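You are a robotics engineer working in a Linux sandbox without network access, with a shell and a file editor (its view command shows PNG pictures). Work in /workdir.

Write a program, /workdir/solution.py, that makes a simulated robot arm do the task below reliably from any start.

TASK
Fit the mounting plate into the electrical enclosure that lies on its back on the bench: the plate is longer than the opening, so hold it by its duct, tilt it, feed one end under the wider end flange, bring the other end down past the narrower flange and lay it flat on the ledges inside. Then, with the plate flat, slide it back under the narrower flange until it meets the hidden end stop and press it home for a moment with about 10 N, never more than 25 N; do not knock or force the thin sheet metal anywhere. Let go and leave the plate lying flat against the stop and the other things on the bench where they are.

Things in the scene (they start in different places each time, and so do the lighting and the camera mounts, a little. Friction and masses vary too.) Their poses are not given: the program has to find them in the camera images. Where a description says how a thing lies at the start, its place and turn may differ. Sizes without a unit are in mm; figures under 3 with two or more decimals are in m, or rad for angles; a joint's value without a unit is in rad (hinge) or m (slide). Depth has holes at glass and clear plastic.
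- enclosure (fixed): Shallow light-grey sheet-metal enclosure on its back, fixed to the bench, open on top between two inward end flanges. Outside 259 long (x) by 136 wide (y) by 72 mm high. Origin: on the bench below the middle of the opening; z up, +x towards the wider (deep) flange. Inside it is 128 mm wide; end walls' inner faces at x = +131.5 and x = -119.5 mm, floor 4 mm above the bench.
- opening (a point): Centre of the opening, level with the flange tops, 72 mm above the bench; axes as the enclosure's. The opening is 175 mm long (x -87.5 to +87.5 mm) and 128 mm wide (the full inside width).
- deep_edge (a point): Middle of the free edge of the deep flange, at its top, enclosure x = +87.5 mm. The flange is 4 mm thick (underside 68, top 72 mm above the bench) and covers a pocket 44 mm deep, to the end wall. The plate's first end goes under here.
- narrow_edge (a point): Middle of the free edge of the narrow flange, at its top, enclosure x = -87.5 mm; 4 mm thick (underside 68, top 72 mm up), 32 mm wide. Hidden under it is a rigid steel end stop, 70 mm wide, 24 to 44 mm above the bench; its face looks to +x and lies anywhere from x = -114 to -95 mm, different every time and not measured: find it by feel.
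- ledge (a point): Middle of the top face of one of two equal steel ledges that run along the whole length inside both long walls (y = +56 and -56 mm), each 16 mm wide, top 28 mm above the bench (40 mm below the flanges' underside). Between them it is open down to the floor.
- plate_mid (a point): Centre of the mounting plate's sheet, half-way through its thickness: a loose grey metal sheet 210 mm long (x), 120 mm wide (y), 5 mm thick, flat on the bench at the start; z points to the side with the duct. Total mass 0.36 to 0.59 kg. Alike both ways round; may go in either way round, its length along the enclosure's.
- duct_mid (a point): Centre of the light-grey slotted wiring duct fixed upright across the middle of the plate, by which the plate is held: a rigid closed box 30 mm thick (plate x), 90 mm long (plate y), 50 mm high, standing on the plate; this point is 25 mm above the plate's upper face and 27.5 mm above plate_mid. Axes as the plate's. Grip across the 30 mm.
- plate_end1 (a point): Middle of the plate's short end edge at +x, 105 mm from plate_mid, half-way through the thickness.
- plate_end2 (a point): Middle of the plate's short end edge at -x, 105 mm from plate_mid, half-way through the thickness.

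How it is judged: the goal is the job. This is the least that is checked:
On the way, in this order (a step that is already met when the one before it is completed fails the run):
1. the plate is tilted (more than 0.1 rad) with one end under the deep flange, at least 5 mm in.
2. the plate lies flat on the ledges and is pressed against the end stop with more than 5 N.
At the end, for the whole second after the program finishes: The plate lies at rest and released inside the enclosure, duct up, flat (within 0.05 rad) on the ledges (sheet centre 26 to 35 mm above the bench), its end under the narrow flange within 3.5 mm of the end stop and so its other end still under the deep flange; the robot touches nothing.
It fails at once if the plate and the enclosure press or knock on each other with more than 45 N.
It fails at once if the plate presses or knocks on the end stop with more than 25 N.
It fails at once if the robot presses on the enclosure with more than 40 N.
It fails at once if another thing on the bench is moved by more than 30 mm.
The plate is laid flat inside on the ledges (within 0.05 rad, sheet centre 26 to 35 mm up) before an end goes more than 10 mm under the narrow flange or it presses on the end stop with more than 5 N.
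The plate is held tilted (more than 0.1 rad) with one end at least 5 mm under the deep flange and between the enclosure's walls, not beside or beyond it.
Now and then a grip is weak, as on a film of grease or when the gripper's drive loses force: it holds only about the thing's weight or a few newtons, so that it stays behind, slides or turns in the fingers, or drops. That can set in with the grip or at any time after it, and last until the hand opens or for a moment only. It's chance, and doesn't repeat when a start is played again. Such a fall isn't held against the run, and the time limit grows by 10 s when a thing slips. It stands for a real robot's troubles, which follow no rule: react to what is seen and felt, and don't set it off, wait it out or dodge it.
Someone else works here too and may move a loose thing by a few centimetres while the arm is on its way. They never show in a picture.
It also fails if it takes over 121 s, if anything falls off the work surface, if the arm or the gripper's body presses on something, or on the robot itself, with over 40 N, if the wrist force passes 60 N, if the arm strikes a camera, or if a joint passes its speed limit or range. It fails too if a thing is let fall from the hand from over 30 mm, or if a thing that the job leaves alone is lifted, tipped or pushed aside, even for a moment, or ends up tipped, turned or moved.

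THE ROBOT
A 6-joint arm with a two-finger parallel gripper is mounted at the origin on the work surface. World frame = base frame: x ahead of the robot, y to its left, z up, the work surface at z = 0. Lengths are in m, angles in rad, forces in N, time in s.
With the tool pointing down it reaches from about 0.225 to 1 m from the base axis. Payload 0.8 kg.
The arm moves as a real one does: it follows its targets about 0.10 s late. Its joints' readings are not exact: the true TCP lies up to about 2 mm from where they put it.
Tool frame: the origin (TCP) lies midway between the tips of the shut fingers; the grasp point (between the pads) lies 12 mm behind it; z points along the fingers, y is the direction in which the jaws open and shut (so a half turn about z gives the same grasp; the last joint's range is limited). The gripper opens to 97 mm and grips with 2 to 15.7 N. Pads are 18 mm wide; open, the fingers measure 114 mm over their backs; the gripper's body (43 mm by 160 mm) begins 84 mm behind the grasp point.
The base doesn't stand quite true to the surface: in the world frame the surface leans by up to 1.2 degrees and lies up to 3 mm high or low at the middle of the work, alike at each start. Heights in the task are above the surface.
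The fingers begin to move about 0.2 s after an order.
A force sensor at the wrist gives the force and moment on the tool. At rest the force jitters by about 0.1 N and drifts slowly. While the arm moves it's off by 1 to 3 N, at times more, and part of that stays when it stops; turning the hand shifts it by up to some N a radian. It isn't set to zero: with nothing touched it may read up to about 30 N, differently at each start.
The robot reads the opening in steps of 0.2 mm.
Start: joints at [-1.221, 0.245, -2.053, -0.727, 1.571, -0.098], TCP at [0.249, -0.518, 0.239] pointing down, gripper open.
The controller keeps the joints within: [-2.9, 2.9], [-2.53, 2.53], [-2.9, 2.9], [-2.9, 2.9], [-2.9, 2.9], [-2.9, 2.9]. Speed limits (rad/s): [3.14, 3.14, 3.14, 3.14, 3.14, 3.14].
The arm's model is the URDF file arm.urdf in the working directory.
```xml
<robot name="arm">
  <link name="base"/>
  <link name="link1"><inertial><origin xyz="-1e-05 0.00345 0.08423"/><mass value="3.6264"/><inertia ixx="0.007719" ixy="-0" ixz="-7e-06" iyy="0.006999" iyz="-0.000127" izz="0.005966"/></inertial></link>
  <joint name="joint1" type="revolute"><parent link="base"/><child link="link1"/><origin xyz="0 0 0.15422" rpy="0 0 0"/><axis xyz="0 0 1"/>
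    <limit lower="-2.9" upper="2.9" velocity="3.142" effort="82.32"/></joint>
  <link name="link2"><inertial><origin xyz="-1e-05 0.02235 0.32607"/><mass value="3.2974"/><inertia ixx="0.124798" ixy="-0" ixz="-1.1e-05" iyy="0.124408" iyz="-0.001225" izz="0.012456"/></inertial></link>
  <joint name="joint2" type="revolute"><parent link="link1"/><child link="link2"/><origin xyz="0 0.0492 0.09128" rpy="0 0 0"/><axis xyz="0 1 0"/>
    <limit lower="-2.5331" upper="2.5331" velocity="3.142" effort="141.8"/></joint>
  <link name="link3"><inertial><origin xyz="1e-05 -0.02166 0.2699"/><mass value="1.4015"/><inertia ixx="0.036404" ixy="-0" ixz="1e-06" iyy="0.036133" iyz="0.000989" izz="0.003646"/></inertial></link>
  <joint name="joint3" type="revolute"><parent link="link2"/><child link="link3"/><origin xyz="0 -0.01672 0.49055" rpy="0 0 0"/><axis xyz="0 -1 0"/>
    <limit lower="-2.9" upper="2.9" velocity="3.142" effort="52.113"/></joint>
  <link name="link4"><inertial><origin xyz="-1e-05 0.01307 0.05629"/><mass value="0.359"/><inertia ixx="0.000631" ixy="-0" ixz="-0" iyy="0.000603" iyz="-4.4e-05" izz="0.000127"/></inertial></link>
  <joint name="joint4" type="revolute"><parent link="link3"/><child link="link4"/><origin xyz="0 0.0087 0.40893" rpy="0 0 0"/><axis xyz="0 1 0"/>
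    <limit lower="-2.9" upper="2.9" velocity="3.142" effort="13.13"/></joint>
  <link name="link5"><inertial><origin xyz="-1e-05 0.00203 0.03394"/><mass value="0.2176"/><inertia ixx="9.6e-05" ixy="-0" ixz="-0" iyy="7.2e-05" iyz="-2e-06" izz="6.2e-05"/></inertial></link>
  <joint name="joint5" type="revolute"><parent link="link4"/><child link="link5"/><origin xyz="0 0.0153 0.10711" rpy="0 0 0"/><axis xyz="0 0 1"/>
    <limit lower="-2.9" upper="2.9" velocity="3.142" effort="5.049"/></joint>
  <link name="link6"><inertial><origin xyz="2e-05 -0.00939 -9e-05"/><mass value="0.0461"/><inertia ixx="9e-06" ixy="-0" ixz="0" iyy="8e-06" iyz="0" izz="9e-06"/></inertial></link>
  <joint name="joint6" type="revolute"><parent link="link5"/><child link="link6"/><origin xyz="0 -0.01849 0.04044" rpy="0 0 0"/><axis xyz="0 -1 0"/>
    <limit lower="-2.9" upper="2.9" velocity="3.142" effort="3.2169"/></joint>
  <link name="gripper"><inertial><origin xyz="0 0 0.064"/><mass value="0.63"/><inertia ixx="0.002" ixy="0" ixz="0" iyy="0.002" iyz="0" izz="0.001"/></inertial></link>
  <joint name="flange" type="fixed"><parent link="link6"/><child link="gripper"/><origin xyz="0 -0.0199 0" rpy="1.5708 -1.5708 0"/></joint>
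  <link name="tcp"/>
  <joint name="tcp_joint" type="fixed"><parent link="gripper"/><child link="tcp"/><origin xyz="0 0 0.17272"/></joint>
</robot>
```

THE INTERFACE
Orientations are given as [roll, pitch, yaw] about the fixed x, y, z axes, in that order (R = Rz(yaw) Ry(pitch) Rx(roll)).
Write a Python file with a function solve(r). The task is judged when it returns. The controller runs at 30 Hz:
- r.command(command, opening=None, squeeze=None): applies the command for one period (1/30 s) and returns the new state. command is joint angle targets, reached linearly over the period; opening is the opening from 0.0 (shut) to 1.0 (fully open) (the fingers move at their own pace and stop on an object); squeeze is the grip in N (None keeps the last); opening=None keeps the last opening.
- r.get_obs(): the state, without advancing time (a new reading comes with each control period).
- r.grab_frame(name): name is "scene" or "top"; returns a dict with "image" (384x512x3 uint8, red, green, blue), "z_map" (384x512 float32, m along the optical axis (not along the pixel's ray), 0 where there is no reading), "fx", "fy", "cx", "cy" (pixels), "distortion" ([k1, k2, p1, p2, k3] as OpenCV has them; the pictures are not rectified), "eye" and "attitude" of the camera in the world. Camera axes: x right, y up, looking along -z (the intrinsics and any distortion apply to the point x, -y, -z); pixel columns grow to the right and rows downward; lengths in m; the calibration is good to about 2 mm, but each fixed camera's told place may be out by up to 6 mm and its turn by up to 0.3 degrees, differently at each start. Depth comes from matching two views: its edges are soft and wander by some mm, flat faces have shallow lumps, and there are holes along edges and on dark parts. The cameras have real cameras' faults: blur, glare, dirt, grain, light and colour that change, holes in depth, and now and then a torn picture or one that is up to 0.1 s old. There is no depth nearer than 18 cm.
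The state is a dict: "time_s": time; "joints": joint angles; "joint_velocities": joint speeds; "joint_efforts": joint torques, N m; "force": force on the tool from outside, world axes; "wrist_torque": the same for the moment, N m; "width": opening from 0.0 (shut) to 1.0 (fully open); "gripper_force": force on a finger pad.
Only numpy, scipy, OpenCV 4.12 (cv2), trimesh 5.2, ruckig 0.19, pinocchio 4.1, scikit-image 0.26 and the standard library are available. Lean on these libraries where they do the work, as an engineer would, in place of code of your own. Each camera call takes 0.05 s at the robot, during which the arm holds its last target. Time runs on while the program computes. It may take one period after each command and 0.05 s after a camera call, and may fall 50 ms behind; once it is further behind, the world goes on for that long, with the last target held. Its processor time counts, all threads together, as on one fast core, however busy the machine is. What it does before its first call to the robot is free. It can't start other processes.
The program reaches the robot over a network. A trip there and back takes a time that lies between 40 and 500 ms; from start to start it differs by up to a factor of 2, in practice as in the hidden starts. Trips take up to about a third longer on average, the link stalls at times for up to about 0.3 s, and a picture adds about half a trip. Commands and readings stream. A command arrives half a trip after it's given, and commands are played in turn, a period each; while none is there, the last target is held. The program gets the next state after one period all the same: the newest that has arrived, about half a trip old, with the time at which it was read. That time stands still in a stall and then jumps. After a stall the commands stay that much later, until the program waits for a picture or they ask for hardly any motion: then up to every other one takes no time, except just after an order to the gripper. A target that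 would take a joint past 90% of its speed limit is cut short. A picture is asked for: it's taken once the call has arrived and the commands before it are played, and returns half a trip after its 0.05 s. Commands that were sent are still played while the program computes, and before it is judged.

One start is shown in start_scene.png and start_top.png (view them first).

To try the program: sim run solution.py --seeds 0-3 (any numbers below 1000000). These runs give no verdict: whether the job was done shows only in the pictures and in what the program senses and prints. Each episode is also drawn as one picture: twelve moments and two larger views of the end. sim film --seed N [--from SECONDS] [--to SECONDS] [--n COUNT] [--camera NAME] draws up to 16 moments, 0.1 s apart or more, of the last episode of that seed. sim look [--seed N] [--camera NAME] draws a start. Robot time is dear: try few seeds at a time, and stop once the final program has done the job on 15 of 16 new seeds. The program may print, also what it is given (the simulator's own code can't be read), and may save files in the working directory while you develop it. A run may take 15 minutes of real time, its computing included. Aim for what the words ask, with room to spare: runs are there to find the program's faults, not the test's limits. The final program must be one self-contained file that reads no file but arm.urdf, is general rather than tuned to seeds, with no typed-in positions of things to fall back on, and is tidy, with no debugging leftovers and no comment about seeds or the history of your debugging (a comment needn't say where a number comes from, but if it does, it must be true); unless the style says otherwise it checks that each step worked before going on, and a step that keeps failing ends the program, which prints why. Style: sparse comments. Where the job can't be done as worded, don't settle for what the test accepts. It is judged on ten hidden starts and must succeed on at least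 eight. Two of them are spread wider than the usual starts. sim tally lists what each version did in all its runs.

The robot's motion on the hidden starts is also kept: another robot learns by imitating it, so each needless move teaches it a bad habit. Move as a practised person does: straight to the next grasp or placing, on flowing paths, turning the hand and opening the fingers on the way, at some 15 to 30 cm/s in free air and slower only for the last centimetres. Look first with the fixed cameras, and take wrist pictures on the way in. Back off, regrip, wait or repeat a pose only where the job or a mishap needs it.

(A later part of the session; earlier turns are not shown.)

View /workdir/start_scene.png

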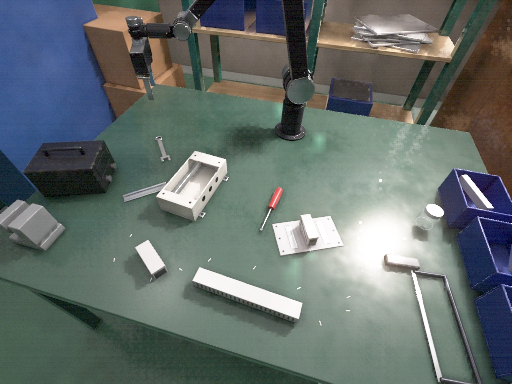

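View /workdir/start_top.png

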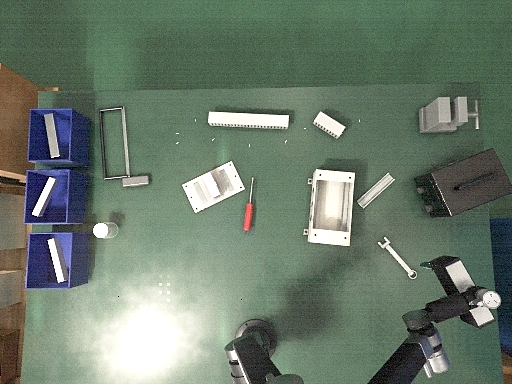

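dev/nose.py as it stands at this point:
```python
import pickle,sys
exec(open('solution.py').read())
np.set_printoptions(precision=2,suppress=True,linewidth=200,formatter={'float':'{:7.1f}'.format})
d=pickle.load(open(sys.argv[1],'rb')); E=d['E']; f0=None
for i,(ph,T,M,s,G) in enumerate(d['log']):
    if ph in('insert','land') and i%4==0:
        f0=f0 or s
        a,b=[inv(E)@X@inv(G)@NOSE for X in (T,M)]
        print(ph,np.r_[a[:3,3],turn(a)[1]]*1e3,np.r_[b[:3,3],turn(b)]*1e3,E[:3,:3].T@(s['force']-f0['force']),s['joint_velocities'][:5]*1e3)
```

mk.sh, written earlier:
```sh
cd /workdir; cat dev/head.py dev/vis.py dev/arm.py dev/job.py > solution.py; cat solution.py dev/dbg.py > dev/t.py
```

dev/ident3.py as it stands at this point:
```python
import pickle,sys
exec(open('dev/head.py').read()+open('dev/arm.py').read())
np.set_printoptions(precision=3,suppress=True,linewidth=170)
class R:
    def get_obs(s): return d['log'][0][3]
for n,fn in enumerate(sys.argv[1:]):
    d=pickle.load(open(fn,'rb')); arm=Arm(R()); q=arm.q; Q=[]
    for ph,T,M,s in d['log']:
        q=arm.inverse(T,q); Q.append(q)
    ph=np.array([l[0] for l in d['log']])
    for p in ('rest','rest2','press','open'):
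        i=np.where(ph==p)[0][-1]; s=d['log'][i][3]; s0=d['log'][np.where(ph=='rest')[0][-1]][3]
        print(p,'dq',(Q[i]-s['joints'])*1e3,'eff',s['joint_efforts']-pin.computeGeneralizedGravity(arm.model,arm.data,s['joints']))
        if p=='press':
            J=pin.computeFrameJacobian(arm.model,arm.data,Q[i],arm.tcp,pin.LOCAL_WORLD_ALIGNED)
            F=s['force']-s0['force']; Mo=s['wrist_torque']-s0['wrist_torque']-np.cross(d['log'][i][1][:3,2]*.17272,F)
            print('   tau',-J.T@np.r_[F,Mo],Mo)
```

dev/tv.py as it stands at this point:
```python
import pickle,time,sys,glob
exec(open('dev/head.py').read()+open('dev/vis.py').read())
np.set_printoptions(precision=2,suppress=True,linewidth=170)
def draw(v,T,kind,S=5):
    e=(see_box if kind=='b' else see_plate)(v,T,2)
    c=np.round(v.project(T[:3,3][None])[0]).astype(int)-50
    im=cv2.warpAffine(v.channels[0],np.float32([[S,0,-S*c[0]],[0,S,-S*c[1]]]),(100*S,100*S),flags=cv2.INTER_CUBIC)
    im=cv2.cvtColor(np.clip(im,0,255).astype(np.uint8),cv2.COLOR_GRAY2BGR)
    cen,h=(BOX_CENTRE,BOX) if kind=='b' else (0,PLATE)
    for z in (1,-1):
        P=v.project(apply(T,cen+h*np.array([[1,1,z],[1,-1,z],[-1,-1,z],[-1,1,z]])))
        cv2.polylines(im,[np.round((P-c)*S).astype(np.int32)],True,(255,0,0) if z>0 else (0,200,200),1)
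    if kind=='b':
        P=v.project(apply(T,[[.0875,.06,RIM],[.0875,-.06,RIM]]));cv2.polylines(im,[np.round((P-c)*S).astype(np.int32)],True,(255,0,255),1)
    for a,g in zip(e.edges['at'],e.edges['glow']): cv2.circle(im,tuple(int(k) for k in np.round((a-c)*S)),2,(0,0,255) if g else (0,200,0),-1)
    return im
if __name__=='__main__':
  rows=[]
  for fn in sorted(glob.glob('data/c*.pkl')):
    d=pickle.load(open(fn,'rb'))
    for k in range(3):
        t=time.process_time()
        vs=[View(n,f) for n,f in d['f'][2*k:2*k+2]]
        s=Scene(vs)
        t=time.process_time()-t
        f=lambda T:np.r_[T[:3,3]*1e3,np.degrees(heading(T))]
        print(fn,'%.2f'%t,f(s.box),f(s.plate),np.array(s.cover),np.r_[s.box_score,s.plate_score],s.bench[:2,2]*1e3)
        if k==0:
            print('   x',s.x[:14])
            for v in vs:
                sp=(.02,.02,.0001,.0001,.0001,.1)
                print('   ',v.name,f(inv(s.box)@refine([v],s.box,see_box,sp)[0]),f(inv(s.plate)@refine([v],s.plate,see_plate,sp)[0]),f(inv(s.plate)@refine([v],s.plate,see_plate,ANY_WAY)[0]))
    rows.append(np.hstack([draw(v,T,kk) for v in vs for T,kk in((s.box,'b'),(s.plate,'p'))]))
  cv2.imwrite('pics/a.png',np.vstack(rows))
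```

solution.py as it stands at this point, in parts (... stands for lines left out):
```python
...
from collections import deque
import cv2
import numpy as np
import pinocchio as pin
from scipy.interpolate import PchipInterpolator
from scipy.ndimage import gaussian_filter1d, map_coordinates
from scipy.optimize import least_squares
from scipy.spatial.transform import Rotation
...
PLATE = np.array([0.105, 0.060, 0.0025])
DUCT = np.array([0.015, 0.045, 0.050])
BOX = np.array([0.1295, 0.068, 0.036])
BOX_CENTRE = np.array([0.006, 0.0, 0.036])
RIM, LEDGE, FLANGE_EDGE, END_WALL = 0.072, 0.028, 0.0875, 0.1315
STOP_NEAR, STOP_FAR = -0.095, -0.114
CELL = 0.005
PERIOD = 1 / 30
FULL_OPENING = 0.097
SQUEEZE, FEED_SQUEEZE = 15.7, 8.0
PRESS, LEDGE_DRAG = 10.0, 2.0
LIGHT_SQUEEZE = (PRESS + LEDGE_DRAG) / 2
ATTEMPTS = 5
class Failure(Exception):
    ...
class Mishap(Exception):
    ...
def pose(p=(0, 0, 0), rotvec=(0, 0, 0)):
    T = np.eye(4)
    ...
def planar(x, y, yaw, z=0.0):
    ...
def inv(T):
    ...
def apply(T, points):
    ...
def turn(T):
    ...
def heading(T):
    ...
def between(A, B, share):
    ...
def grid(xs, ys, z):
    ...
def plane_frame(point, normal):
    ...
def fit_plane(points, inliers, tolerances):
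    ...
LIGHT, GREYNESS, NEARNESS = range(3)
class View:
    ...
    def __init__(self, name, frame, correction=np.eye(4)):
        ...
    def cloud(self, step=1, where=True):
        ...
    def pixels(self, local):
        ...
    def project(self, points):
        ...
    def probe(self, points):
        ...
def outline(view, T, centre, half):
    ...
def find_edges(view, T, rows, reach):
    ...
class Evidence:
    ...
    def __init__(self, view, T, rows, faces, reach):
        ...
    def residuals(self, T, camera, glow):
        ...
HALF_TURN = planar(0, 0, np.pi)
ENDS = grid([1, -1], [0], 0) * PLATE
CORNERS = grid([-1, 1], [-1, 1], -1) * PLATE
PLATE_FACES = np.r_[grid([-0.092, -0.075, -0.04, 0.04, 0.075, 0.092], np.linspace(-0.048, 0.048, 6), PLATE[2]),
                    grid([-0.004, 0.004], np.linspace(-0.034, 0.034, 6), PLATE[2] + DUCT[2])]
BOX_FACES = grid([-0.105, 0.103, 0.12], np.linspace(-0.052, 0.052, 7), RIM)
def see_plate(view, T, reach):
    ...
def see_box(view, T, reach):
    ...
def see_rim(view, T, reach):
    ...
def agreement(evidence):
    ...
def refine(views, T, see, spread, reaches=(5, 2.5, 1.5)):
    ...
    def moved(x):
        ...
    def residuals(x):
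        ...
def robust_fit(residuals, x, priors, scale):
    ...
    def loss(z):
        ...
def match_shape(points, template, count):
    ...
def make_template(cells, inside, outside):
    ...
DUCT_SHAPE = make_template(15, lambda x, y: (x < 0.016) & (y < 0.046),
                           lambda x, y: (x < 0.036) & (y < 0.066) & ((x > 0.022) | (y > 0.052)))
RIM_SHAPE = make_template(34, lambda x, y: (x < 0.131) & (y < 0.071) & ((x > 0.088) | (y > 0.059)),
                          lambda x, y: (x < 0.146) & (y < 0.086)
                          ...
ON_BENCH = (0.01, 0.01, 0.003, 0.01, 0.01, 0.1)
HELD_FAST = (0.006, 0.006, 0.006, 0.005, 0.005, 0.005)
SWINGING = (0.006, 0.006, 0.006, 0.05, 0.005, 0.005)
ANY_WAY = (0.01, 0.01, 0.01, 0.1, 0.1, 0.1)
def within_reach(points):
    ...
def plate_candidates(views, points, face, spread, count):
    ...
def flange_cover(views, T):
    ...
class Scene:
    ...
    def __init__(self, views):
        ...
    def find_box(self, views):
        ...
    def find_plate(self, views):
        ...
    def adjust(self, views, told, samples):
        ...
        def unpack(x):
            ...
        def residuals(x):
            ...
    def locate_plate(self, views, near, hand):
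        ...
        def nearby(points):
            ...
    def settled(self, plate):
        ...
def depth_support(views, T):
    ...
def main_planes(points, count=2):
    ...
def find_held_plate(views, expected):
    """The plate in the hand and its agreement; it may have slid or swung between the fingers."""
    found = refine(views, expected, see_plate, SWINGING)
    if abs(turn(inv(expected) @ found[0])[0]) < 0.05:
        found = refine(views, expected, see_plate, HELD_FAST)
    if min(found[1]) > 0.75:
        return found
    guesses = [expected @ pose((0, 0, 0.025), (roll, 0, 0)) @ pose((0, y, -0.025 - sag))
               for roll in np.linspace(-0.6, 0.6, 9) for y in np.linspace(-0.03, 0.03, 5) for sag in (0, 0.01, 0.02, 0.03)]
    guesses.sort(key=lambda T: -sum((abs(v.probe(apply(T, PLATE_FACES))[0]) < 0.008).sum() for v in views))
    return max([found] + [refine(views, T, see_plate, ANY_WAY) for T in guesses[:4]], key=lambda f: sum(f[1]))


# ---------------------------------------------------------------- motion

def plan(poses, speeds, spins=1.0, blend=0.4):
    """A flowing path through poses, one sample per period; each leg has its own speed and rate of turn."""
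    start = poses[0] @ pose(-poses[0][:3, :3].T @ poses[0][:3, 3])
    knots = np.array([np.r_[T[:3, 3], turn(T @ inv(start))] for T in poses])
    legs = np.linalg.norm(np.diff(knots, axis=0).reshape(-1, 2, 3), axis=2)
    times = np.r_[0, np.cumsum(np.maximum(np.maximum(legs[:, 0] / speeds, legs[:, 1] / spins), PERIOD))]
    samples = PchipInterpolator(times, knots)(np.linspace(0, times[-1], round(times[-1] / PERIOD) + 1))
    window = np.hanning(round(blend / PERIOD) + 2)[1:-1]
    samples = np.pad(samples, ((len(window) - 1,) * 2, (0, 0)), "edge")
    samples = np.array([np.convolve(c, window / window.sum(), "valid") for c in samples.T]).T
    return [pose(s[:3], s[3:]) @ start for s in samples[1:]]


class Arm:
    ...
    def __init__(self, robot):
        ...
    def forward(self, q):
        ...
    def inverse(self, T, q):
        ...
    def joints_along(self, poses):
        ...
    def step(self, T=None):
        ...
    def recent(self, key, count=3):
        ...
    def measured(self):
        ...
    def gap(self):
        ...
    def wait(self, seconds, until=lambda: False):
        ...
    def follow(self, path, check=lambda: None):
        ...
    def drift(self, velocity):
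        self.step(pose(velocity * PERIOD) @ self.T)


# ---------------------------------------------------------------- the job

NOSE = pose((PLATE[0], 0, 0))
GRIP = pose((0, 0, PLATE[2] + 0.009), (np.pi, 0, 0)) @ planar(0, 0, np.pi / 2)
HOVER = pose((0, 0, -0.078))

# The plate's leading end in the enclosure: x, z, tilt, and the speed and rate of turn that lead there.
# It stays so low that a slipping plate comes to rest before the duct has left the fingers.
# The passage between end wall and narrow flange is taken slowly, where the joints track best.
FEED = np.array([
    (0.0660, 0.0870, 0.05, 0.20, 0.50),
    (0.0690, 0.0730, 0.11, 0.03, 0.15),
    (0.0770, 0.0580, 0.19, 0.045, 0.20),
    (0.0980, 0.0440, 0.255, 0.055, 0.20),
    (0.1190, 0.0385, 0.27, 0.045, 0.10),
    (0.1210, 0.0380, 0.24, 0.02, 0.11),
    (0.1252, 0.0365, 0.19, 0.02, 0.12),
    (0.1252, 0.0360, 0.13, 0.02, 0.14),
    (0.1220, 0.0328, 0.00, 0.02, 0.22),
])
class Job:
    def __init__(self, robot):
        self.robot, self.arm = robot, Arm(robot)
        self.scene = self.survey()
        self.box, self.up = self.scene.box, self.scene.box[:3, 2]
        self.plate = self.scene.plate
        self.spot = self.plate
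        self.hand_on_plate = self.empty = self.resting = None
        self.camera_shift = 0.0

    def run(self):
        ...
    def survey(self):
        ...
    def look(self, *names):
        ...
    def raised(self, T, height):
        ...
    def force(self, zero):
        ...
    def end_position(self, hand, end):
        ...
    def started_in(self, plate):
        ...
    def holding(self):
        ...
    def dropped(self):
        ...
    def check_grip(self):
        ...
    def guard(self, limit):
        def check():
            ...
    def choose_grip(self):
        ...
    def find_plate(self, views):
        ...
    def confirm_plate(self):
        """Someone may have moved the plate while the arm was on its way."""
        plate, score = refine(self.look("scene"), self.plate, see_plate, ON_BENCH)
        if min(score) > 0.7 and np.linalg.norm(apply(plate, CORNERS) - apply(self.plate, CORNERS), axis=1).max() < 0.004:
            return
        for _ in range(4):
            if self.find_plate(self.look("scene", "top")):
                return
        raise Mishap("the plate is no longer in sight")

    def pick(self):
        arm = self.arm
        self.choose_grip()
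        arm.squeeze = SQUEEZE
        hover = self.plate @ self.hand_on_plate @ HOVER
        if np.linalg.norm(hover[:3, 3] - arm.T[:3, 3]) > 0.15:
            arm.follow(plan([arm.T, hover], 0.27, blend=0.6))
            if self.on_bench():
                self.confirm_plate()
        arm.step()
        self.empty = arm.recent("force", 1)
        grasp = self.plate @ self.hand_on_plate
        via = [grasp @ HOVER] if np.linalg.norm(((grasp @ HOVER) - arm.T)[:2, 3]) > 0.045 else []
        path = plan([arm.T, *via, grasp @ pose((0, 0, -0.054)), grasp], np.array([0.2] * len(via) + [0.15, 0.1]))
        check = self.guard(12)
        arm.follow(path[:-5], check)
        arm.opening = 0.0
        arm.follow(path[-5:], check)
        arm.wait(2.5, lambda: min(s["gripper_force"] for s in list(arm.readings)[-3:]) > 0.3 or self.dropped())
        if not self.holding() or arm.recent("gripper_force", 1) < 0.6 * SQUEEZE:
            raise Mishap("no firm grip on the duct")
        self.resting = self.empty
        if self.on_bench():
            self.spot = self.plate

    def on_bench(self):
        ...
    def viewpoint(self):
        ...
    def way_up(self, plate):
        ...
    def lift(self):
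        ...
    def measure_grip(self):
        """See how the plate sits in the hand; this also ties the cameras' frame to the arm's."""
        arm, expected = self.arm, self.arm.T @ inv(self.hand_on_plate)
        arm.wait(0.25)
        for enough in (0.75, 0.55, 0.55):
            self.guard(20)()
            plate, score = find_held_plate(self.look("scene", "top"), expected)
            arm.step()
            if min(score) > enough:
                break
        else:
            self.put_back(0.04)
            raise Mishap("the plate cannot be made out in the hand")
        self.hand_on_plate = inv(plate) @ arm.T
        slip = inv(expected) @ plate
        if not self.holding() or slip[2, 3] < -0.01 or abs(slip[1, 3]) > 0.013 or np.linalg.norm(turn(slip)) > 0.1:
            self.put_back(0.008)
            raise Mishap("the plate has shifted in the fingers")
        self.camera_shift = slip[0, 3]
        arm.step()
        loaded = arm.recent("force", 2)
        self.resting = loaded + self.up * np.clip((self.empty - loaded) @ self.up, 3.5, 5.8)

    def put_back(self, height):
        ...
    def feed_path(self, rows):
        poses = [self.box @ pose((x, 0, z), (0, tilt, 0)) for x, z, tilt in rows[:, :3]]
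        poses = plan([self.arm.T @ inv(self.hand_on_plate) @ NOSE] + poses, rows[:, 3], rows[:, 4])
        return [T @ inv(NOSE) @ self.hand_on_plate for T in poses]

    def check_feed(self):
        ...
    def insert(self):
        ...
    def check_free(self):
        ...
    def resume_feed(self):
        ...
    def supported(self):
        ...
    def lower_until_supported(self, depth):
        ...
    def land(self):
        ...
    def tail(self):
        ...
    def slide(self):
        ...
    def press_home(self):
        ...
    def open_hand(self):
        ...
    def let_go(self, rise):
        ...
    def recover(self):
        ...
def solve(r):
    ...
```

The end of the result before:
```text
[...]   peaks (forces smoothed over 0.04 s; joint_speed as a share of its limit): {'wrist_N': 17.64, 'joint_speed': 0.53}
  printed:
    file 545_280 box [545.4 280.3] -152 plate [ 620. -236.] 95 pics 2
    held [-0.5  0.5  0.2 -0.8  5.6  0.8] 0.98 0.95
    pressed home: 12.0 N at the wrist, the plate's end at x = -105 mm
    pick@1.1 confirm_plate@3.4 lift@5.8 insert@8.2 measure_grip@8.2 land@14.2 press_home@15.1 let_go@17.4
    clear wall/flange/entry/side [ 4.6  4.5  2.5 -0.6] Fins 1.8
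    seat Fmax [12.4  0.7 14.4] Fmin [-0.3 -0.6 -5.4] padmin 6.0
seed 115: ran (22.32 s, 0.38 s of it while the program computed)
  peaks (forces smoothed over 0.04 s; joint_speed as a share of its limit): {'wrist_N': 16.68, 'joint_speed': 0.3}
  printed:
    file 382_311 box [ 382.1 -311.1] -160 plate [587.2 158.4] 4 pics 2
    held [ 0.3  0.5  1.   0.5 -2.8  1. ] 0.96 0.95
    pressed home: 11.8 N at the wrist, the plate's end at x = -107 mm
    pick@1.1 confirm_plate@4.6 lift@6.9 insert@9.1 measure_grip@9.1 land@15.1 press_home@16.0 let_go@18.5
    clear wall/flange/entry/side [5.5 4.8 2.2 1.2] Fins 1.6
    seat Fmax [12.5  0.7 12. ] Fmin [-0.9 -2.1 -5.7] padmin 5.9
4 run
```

```bash
cd /workdir; python dev/nose.py data/r_463_342.pkl | sed -n '7,30p';echo; python dev/nose.py data/r_545_280.pkl | sed -n '9,60p'
```

```text
insert [   64.7    -5.2    88.6    41.4] [   40.1  -106.2    94.7     0.7     4.1     6.7] [   -0.6    -0.7    -1.1] [ -429.1   184.8   390.6   180.4    27.7]
insert [   66.0    -0.4    86.2    53.5] [   50.3   -60.9    93.6     1.9    13.6     2.6] [   -1.4     0.8     0.2] [ -311.6   163.5   323.2   133.3    62.1]
insert [   66.7     0.2    83.0    67.7] [   55.1   -40.9    92.4     1.0    20.1     2.2] [   -2.0     0.5     0.9] [ -264.9   152.7   288.4   114.9    63.6]
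insert [   67.5     0.1    78.9    84.6] [   61.7   -14.6    90.1     0.8    33.0     0.8] [    0.5     0.0     0.6] [ -177.7   102.8   173.8    38.1    75.4]
insert [   68.7     0.0    74.4   104.0] [   65.1    -3.4    87.6    -0.9    44.5    -0.3] [    0.1     0.3     0.5] [  -89.6    53.6    45.3    -2.0    80.3]
insert [   70.3     0.0    69.7   127.3] [   66.2    -0.8    85.5    -2.5    54.2    -0.3] [   -0.0    -0.5     0.6] [  -48.5    33.1     1.2  -126.1    93.9]
insert [   72.8     0.0    64.6   154.8] [   64.9     3.4    83.9     4.9    74.8     0.6] [    0.2    -0.3     0.7] [  -47.5    30.7   -19.6  -165.0   111.2]
insert [   76.0     0.0    59.5   181.8] [   66.2     2.7    79.3     4.1    91.8     0.7] [   -0.3     0.7    -0.0] [  -59.9    44.2  -100.6  -165.1   128.7]
insert [   80.5    -0.0    54.8   205.8] [   67.9     1.2    75.0     1.7   105.5     0.5] [    0.0    -0.5     0.5] [  -73.2    40.3   -89.1  -181.6   146.2]
insert [   86.5    -0.0    50.2   227.8] [   70.6     0.5    68.6     0.7   135.0     0.4] [   -0.1     0.8     0.0] [ -101.9    40.4   -96.8  -212.2   183.5]
insert [   93.1    -0.0    46.4   245.4] [   73.3     0.3    63.7     0.4   160.4     0.2] [    0.7    -0.1    -0.0] [ -113.0    44.1  -102.2  -216.0   193.7]
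insert [   99.8    -0.0    43.5   256.2] [   77.2     0.1    58.3     0.2   188.0    -0.0] [   -0.7     0.1    -0.3] [ -120.5    38.9  -103.3  -198.7   175.2]
insert [  106.6    -0.0    41.4   262.6] [   80.8     0.1    54.7     0.1   205.9     0.0] [   -0.5    -0.0     1.1] [ -130.7    39.3  -104.8  -186.6   168.2]
insert [  113.1    -0.0    39.8   267.1] [   88.4     0.0    49.1     0.0   232.5    -0.1] [    0.1     0.5     0.3] [ -143.1    30.3  -103.1  -157.6   137.8]
insert [  117.6    -0.0    38.8   268.7] [   93.1     0.0    46.5    -0.1   243.8    -0.3] [   -0.2    -0.9    -0.7] [ -129.3    26.0   -90.3  -125.3   108.4]
insert [  119.7    -0.0    38.3   262.6] [  102.2     0.0    42.8    -0.0   258.1    -0.3] [   -0.6    -0.2     0.5] [ -106.0     6.7   -72.0   -74.6    59.7]
insert [  120.7    -0.0    38.1   247.2] [  108.5     0.1    41.0     0.1   263.5    -0.3] [    0.8    -0.6    -0.4] [  -95.6     3.4   -60.1   -48.9    39.2]
insert [  122.0    -0.0    37.7   230.6] [  113.9     0.1    39.7     0.2   267.2    -0.2] [    0.7    -0.9    -0.2] [  -74.6    -0.9   -50.7   -34.9    21.7]
insert [  123.6    -0.0    37.2   214.8] [  118.1    -0.0    38.8    -0.1   268.0    -0.6] [    0.1    -0.2     0.6] [  -29.1     3.9   -19.7    -4.8    -4.6]
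insert [  124.8    -0.0    36.7   198.4] [  119.3    -0.0    38.4    -0.1   265.2    -0.6] [   -0.5     0.3    -0.4] [   -2.0    11.3    -0.3     1.1  -113.3]
insert [  125.2     0.0    36.4   181.4] [  122.0     0.5    38.2     2.1   254.1    -1.3] [   -0.2     0.0     0.3] [   -0.3    14.0     1.1    27.3  -120.2]
insert [  125.2     0.0    36.3   163.8] [  125.2    -2.1    36.4    -3.5   228.0    -3.4] [   -0.2     0.1    -0.2] [   47.1    20.7     0.4    39.7  -120.0]
insert [  125.2     0.0    36.1   144.6] [  125.7    -2.2    36.0    -3.8   214.7    -2.2] [   -0.4    -0.3     0.1] [   42.6    18.7    45.2    28.4  -121.4]
insert [  125.1    -0.0    35.9   122.6] [  125.6    -0.7    36.2    -1.1   193.8    -0.6] [    0.1    -0.9    -0.2] [   53.2    20.5    37.9    41.9  -123.1]

insert [   67.7     3.2    87.6    43.7] [   91.0    40.1    91.3     1.8    24.8    -1.1] [   -1.4    -0.3     0.4] [  280.3    95.8   184.6    42.1    -0.2]
insert [   66.3     0.3    86.3    53.4] [   79.8    22.2    90.1     1.1    31.4    -0.4] [   -1.0    -1.1     0.1] [  212.2    95.1   155.3     1.5     3.5]
insert [   66.6     0.0    83.5    66.6] [   72.0     8.8    88.5     0.2    36.3     0.3] [   -1.1    -0.1     1.1] [  109.7    52.8    66.6    -1.3     1.5]
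insert [   67.5     0.0    79.2    83.9] [   68.4     2.5    87.3     0.1    43.1     0.2] [   -0.5    -0.7     0.0] [   54.7    30.1    11.0  -103.3    17.2]
insert [   68.7     0.0    74.5   104.0] [   64.5     0.5    86.7     0.7    59.5     0.0] [    0.2    -0.3     1.2] [    0.8    15.6     3.1  -182.8     9.6]
insert [   70.3    -0.0    69.6   127.6] [   62.0     0.6    86.0     1.3    74.7     0.0] [   -1.0    -0.1     1.2] [    1.2    24.5   -79.2  -238.3    16.6]
insert [   72.8     0.0    64.5   155.1] [   66.0    -0.5    78.9     0.4    92.2     0.3] [   -0.9    -0.3     0.4] [    0.5    49.0  -145.0  -302.7    21.5]
insert [   76.1     0.0    59.5   182.0] [   67.8    -1.2    73.7     0.2   111.8     0.6] [    0.1     0.7    -0.5] [    4.7    42.3  -137.2  -351.3    19.4]
insert [   80.6    -0.0    54.7   206.0] [   69.5    -2.0    68.9     0.0   137.0     1.1] [   -0.8    -0.4     0.4] [    2.2    43.3  -167.5  -413.8    23.5]
insert [   86.5    -0.0    50.2   228.0] [   72.1    -3.0    63.7    -0.3   164.2     1.7] [    0.7    -0.1    -0.2] [    2.1    47.2  -184.5  -432.9    21.7]
insert [   93.2    -0.0    46.3   245.5] [   76.0    -3.8    58.4    -0.7   191.6     3.4] [    0.0    -0.1     0.2] [  -10.5    46.5  -194.3  -415.2    17.6]
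insert [   99.8    -0.0    43.5   256.3] [   80.2    -3.8    54.3    -0.6   212.3     3.5] [    0.4    -0.6    -0.3] [  -17.7    42.3  -206.2  -416.2    22.1]
insert [  106.6    -0.0    41.4   262.6] [   86.8    -3.8    49.6    -0.7   234.5     3.5] [   -0.3    -0.2     0.3] [  -17.8    34.7  -207.3  -378.1    18.3]
insert [  113.1    -0.0    39.8   267.1] [   92.8    -3.8    46.3    -0.8   248.1     3.5] [   -0.8     0.1    -0.8] [  -17.0    21.3  -183.7  -301.9    13.9]
insert [  117.6    -0.0    38.8   268.7] [  100.6    -2.7    43.1    -0.6   258.9     3.3] [    0.2     0.6     0.2] [  -36.2     7.5  -167.2  -219.3    10.0]
insert [  119.7    -0.0    38.3   262.5] [  106.6    -1.6    41.5    -0.3   263.6     1.8] [    0.9     0.3     0.4] [  -28.4     0.8  -156.2  -188.8     8.5]
insert [  120.7    -0.0    38.1   247.1] [  114.0    -0.5    39.6    -0.1   267.5     0.3] [    0.4     0.4     0.3] [  -17.9     2.2  -113.3  -129.5     4.0]
insert [  122.0    -0.0    37.7   230.5] [  118.3    -0.1    38.5    -0.1   266.9    -0.3] [    0.2    -0.8    -0.0] [   -8.9    -0.7   -41.7    -8.1    -1.0]
insert [  123.6    -0.0    37.2   214.7] [  120.1    -0.2    37.7    -0.8   260.6    -0.3] [   -0.1    -0.3    -0.4] [    3.5    -2.1    -3.2   172.5    -2.5]
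insert [  124.8    -0.0    36.7   198.3] [  125.6    -0.5    35.2    -2.7   233.1    -1.1] [    0.2    -0.1     0.1] [    1.1    -0.4    31.7   193.2   -24.8]
insert [  125.2     0.0    36.4   181.3] [  125.9     0.0    34.6    -2.0   219.4    -1.6] [    1.0    -0.5     0.1] [   -0.4    -1.9    63.3   166.1   -20.4]
insert [  125.2     0.0    36.3   163.7] [  125.9     0.4    34.3    -1.5   209.6    -2.0] [    0.0     0.0    -0.4] [   -2.3     0.2    50.3   161.9   -18.9]
insert [  125.2     0.0    36.1   144.5] [  126.2     1.1    35.0    -0.6   192.0    -2.7] [    0.1    -0.3     0.1] [   -1.8   -20.5    61.5   183.0   -17.8]
insert [  125.1    -0.0    35.9   122.6] [  125.7     1.8    35.8     0.2   174.3    -3.1] [    0.4    -0.4    -0.8] [   11.3    -9.9    75.0   207.9   -30.0]
insert [  124.8    -0.0    35.4    97.4] [  125.4     1.4    36.0     0.1   161.6    -1.9] [    0.1    -0.3     0.4] [   17.5    -5.1    78.9   217.7   -17.4]
insert [  124.1    -0.0    34.7    69.1] [  125.3     0.8    36.0     0.0   141.1     0.2] [    0.1    -0.6     0.5] [   17.4     1.5    83.1   240.8   -20.8]
insert [  123.2    -0.0    33.9    38.0] [  125.0     0.3    36.1     0.1   117.9     1.1] [    0.3    -0.3     0.3] [   11.3     2.6   108.2   273.5   -21.3]
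insert [  122.3    -0.0    33.1    10.6] [  124.3     0.2    36.5     0.3    95.7     1.0] [    0.2    -0.2     0.2] [   13.7    -4.6   127.4   304.1   -21.2]
insert [  122.0    -0.0    32.8     0.4] [  122.6     0.2    37.6     0.7    67.2     1.1] [    0.9    -0.0    -1.0] [   10.2     1.1   146.7   342.2   -26.6]
land [  122.0    -0.0    32.7    -0.0] [  120.7     0.3    38.4     1.1    38.3     1.2] [    1.1    -0.0    -0.5] [   13.5    33.0   144.5   320.8   -25.5]
land [  122.0    -0.0    31.9    -0.0] [  120.0     0.2    37.2     0.9    16.8     0.9] [    0.4    -0.1    -0.3] [    5.8    48.5    75.2   154.9   -12.2]
land [  122.0    -0.0    30.8    -0.0] [  121.0     0.1    34.8     0.4     5.0     0.5] [   -0.3     0.0    -0.2] [   -0.1    26.7     3.7    22.3    -1.7]
land [  122.0    -0.0    29.7    -0.0] [  121.2     0.1    34.5     0.4     4.0     0.4] [   -0.3     0.0    -0.0] [   -2.6    23.9    -0.8    12.2     0.6]
land [  122.0    -0.0    29.3    -0.0] [  122.3    -0.0    32.0    -0.2    -1.4     0.2] [   -0.3    -0.5     0.3] [   -0.4    26.9     1.6    -0.2    -0.5]
land [  122.0    -0.0    29.3    -0.0] [  122.5    -0.1    31.0    -0.3    -2.3     0.1] [    0.0    -0.2     0.5] [   -0.7    15.2    -2.7   -35.3     3.2]
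land [  122.0    -0.0    29.3    -0.0] [  121.5     0.1    30.5     0.2     1.4     0.1] [    1.8     0.1     6.9] [   -0.5     9.1     9.0   -22.2     2.5]
```

```bash
cd /workdir; python - <<'E'
s=open('dev/arm.py').read()
s=s.replace("spins=1.0, blend=0.4):","spins=1.0, least=PERIOD, blend=0.4):")
s=s.replace("each leg has its own speed and rate of turn.","each leg has its speed, rate of turn and least time.")
s=s.replace("legs[:, 1] / spins), PERIOD))]","legs[:, 1] / spins), least))]")
open('dev/arm.py','w').write(s)
s=open('dev/job.py').read()
s=s.replace('''        poses = plan([self.arm.T @ inv(self.hand_on_plate) @ NOSE] + poses, rows[:, 3], rows[:, 4])
        return [T @ inv(NOSE) @ self.hand_on_plate for T in poses]
''','''        to_hand = inv(NOSE) @ self.hand_on_plate
        least = np.full(len(rows), PERIOD)
        least[1:-1] += abs(np.diff(self.arm.joints_along([T @ to_hand for T in poses[:-1]]), axis=0)).max(1) / FINE_RATE
        return [T @ to_hand for T in plan([self.arm.T @ inv(to_hand)] + poses, rows[:, 3], rows[:, 4], least)]
''')
s=s.replace("# The passage between end wall and narrow flange is taken slowly, where the joints track best.\n","")
s=s.replace("HOVER = pose((0, 0, -0.078))\n","HOVER = pose((0, 0, -0.078))\nFINE_RATE = 0.21  # rad/s; at higher joint speeds friction leaves the hand some mm off its path\n")
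s=s.replace('''        if min(score) > 0.7 and np.linalg.norm(apply(plate, CORNERS) - apply(self.plate, CORNERS), axis=1).max() < 0.004:
''','''        moved = np.linalg.norm(apply(plate, CORNERS) - apply(self.plate, CORNERS), axis=1).max()
        if min(score) > 0.7 and moved < 0.004:
''')
s=s.replace('''        for enough in (0.75, 0.55, 0.55):
            self.guard(20)()
''','''        check = self.guard(20)
        for enough in (0.75, 0.55, 0.55):
            check()
''')
s=s.replace('''        self.hand_on_plate = self.empty = self.resting = None
''','''        self.hand_on_plate = None
        self.empty = self.resting = None  # force readings with the hand empty, and with the held plate supported
''').replace("        self.spot = self.plate\n        self.hand","        self.spot = self.plate  # where it last lay on the bench\n        self.hand")
open('dev/job.py','w').write(s)
s=open('dev/vis.py').read()
s=s.replace('''               for roll in np.linspace(-0.6, 0.6, 9) for y in np.linspace(-0.03, 0.03, 5) for sag in (0, 0.01, 0.02, 0.03)]''','''               for roll in np.linspace(-0.6, 0.6, 9) for y in np.linspace(-0.03, 0.03, 5)
               for sag in (0, 0.01, 0.02, 0.03)]''')
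open('dev/vis.py','w').write(s)
E
sh dev/mk.sh; awk 'length>120' solution.py; sim run dev/t.py --seeds 103,116,115,15 | grep -v drawn
```

```text
seed 103: ran (26.48 s, 0.39 s of it while the program computed)
  peaks (forces smoothed over 0.04 s; joint_speed as a share of its limit): {'wrist_N': 17.75, 'joint_speed': 0.22}; upsets: ['plate was moved 18 mm at 4.8 s']
  printed:
    file 463_342 box [ 463.1 -342.1] -157 plate [500.6 323.3] 86 pics 2
    found True [-283.6 -584.5    2.4    6.3   10.8 1095.9]
    held [ 3.6  1.9  1.8  0.8 -1.7  2.7] 0.96 0.95
    pressed home: 11.8 N at the wrist, the plate's end at x = -105 mm
    pick@1.5 confirm_plate@5.4 lift@9.4 insert@12.4 measure_grip@12.4 land@18.7 press_home@19.5 let_go@22.1
    clear wall/flange/entry/side [5.2 5.5 1.9 1.4] Fins 1.7
    seat Fmax [12.4  0.5 12.9] Fmin [-0.6 -3.  -5.4] padmin 5.9
seed 116: ran (28.05 s, 0.42 s of it while the program computed)
  peaks (forces smoothed over 0.04 s; joint_speed as a share of its limit): {'wrist_N': 17.36, 'joint_speed': 0.55}
  printed:
    file 545_280 box [545.4 280.3] -152 plate [ 620. -236.] 95 pics 2
    6.8 s: the fingers are empty
    found True [ 178.   486.5    2.9    3.7   -0.3 1166.4]
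    held [-0.5  1.8  0.4 -0.8  5.9 -1.4] 0.94 1.00
    pressed home: 11.8 N at the wrist, the plate's end at x = -105 mm
    pick@1.1 confirm_plate@3.4 lift@5.8 recover@6.8 let_go@7.3 pick@9.7 lift@11.9 insert@14.2 measure_grip@14.2 land@21.5 press_home@22.1 let_go@24.4
    clear wall/flange/entry/side [4.6 4.6 2.3 1.6] Fins 2.8
    seat Fmax [12.2  0.9 14.4] Fmin [-1.1 -1.  -5.2] padmin 0.0
seed 115: ran (22.18 s, 0.37 s of it while the program computed)
  peaks (forces smoothed over 0.04 s; joint_speed as a share of its limit): {'wrist_N': 16.86, 'joint_speed': 0.3}
  printed:
    file 382_311 box [ 382.1 -311.1] -160 plate [587.2 158.4] 4 pics 2
    held [ 0.5  0.5  0.7  1.1 -3.3  0.8] 0.98 0.97
    pressed home: 12.0 N at the wrist, the plate's end at x = -106 mm
    pick@1.1 confirm_plate@4.5 lift@6.9 insert@9.1 measure_grip@9.1 land@15.2 press_home@15.8 let_go@18.3
    clear wall/flange/entry/side [5.5 4.4 2.2 0.8] Fins 3.1
    seat Fmax [12.1  1.3 12.5] Fmin [ 0.2 -2.2 -2. ] padmin 5.9
seed 15: ran (26.2 s, 0.38 s of it while the program computed)
  peaks (forces smoothed over 0.04 s; joint_speed as a share of its limit): {'wrist_N': 16.77, 'joint_speed': 0.43}
  printed:
    file 440_286 box [440.8 286.3] 151 plate [ 518.5 -277.1] 132 pics 2
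    6.4 s: the fingers are empty
    found True [-339.9  455.3    2.8   -3.1   -1.8 -336.3]
    held [ 0.4 -2.   0.8 -0.3  0.7  3. ] 1.00 0.95
    pressed home: 11.7 N at the wrist, the plate's end at x = -94 mm
    pick@1.1 confirm_plate@3.1 lift@5.4 recover@6.4 let_go@6.9 pick@9.5 lift@11.7 insert@14.2 measure_grip@14.2 land@20.3 press_home@20.9 let_go@22.5
    clear wall/flange/entry/side [4.8 4.6 2.2 1.5] Fins 2.5
    seat Fmax [12.1  2.5 12.7] Fmin [-0.4 -0.7 -4.5] padmin 0.0
4 run
```

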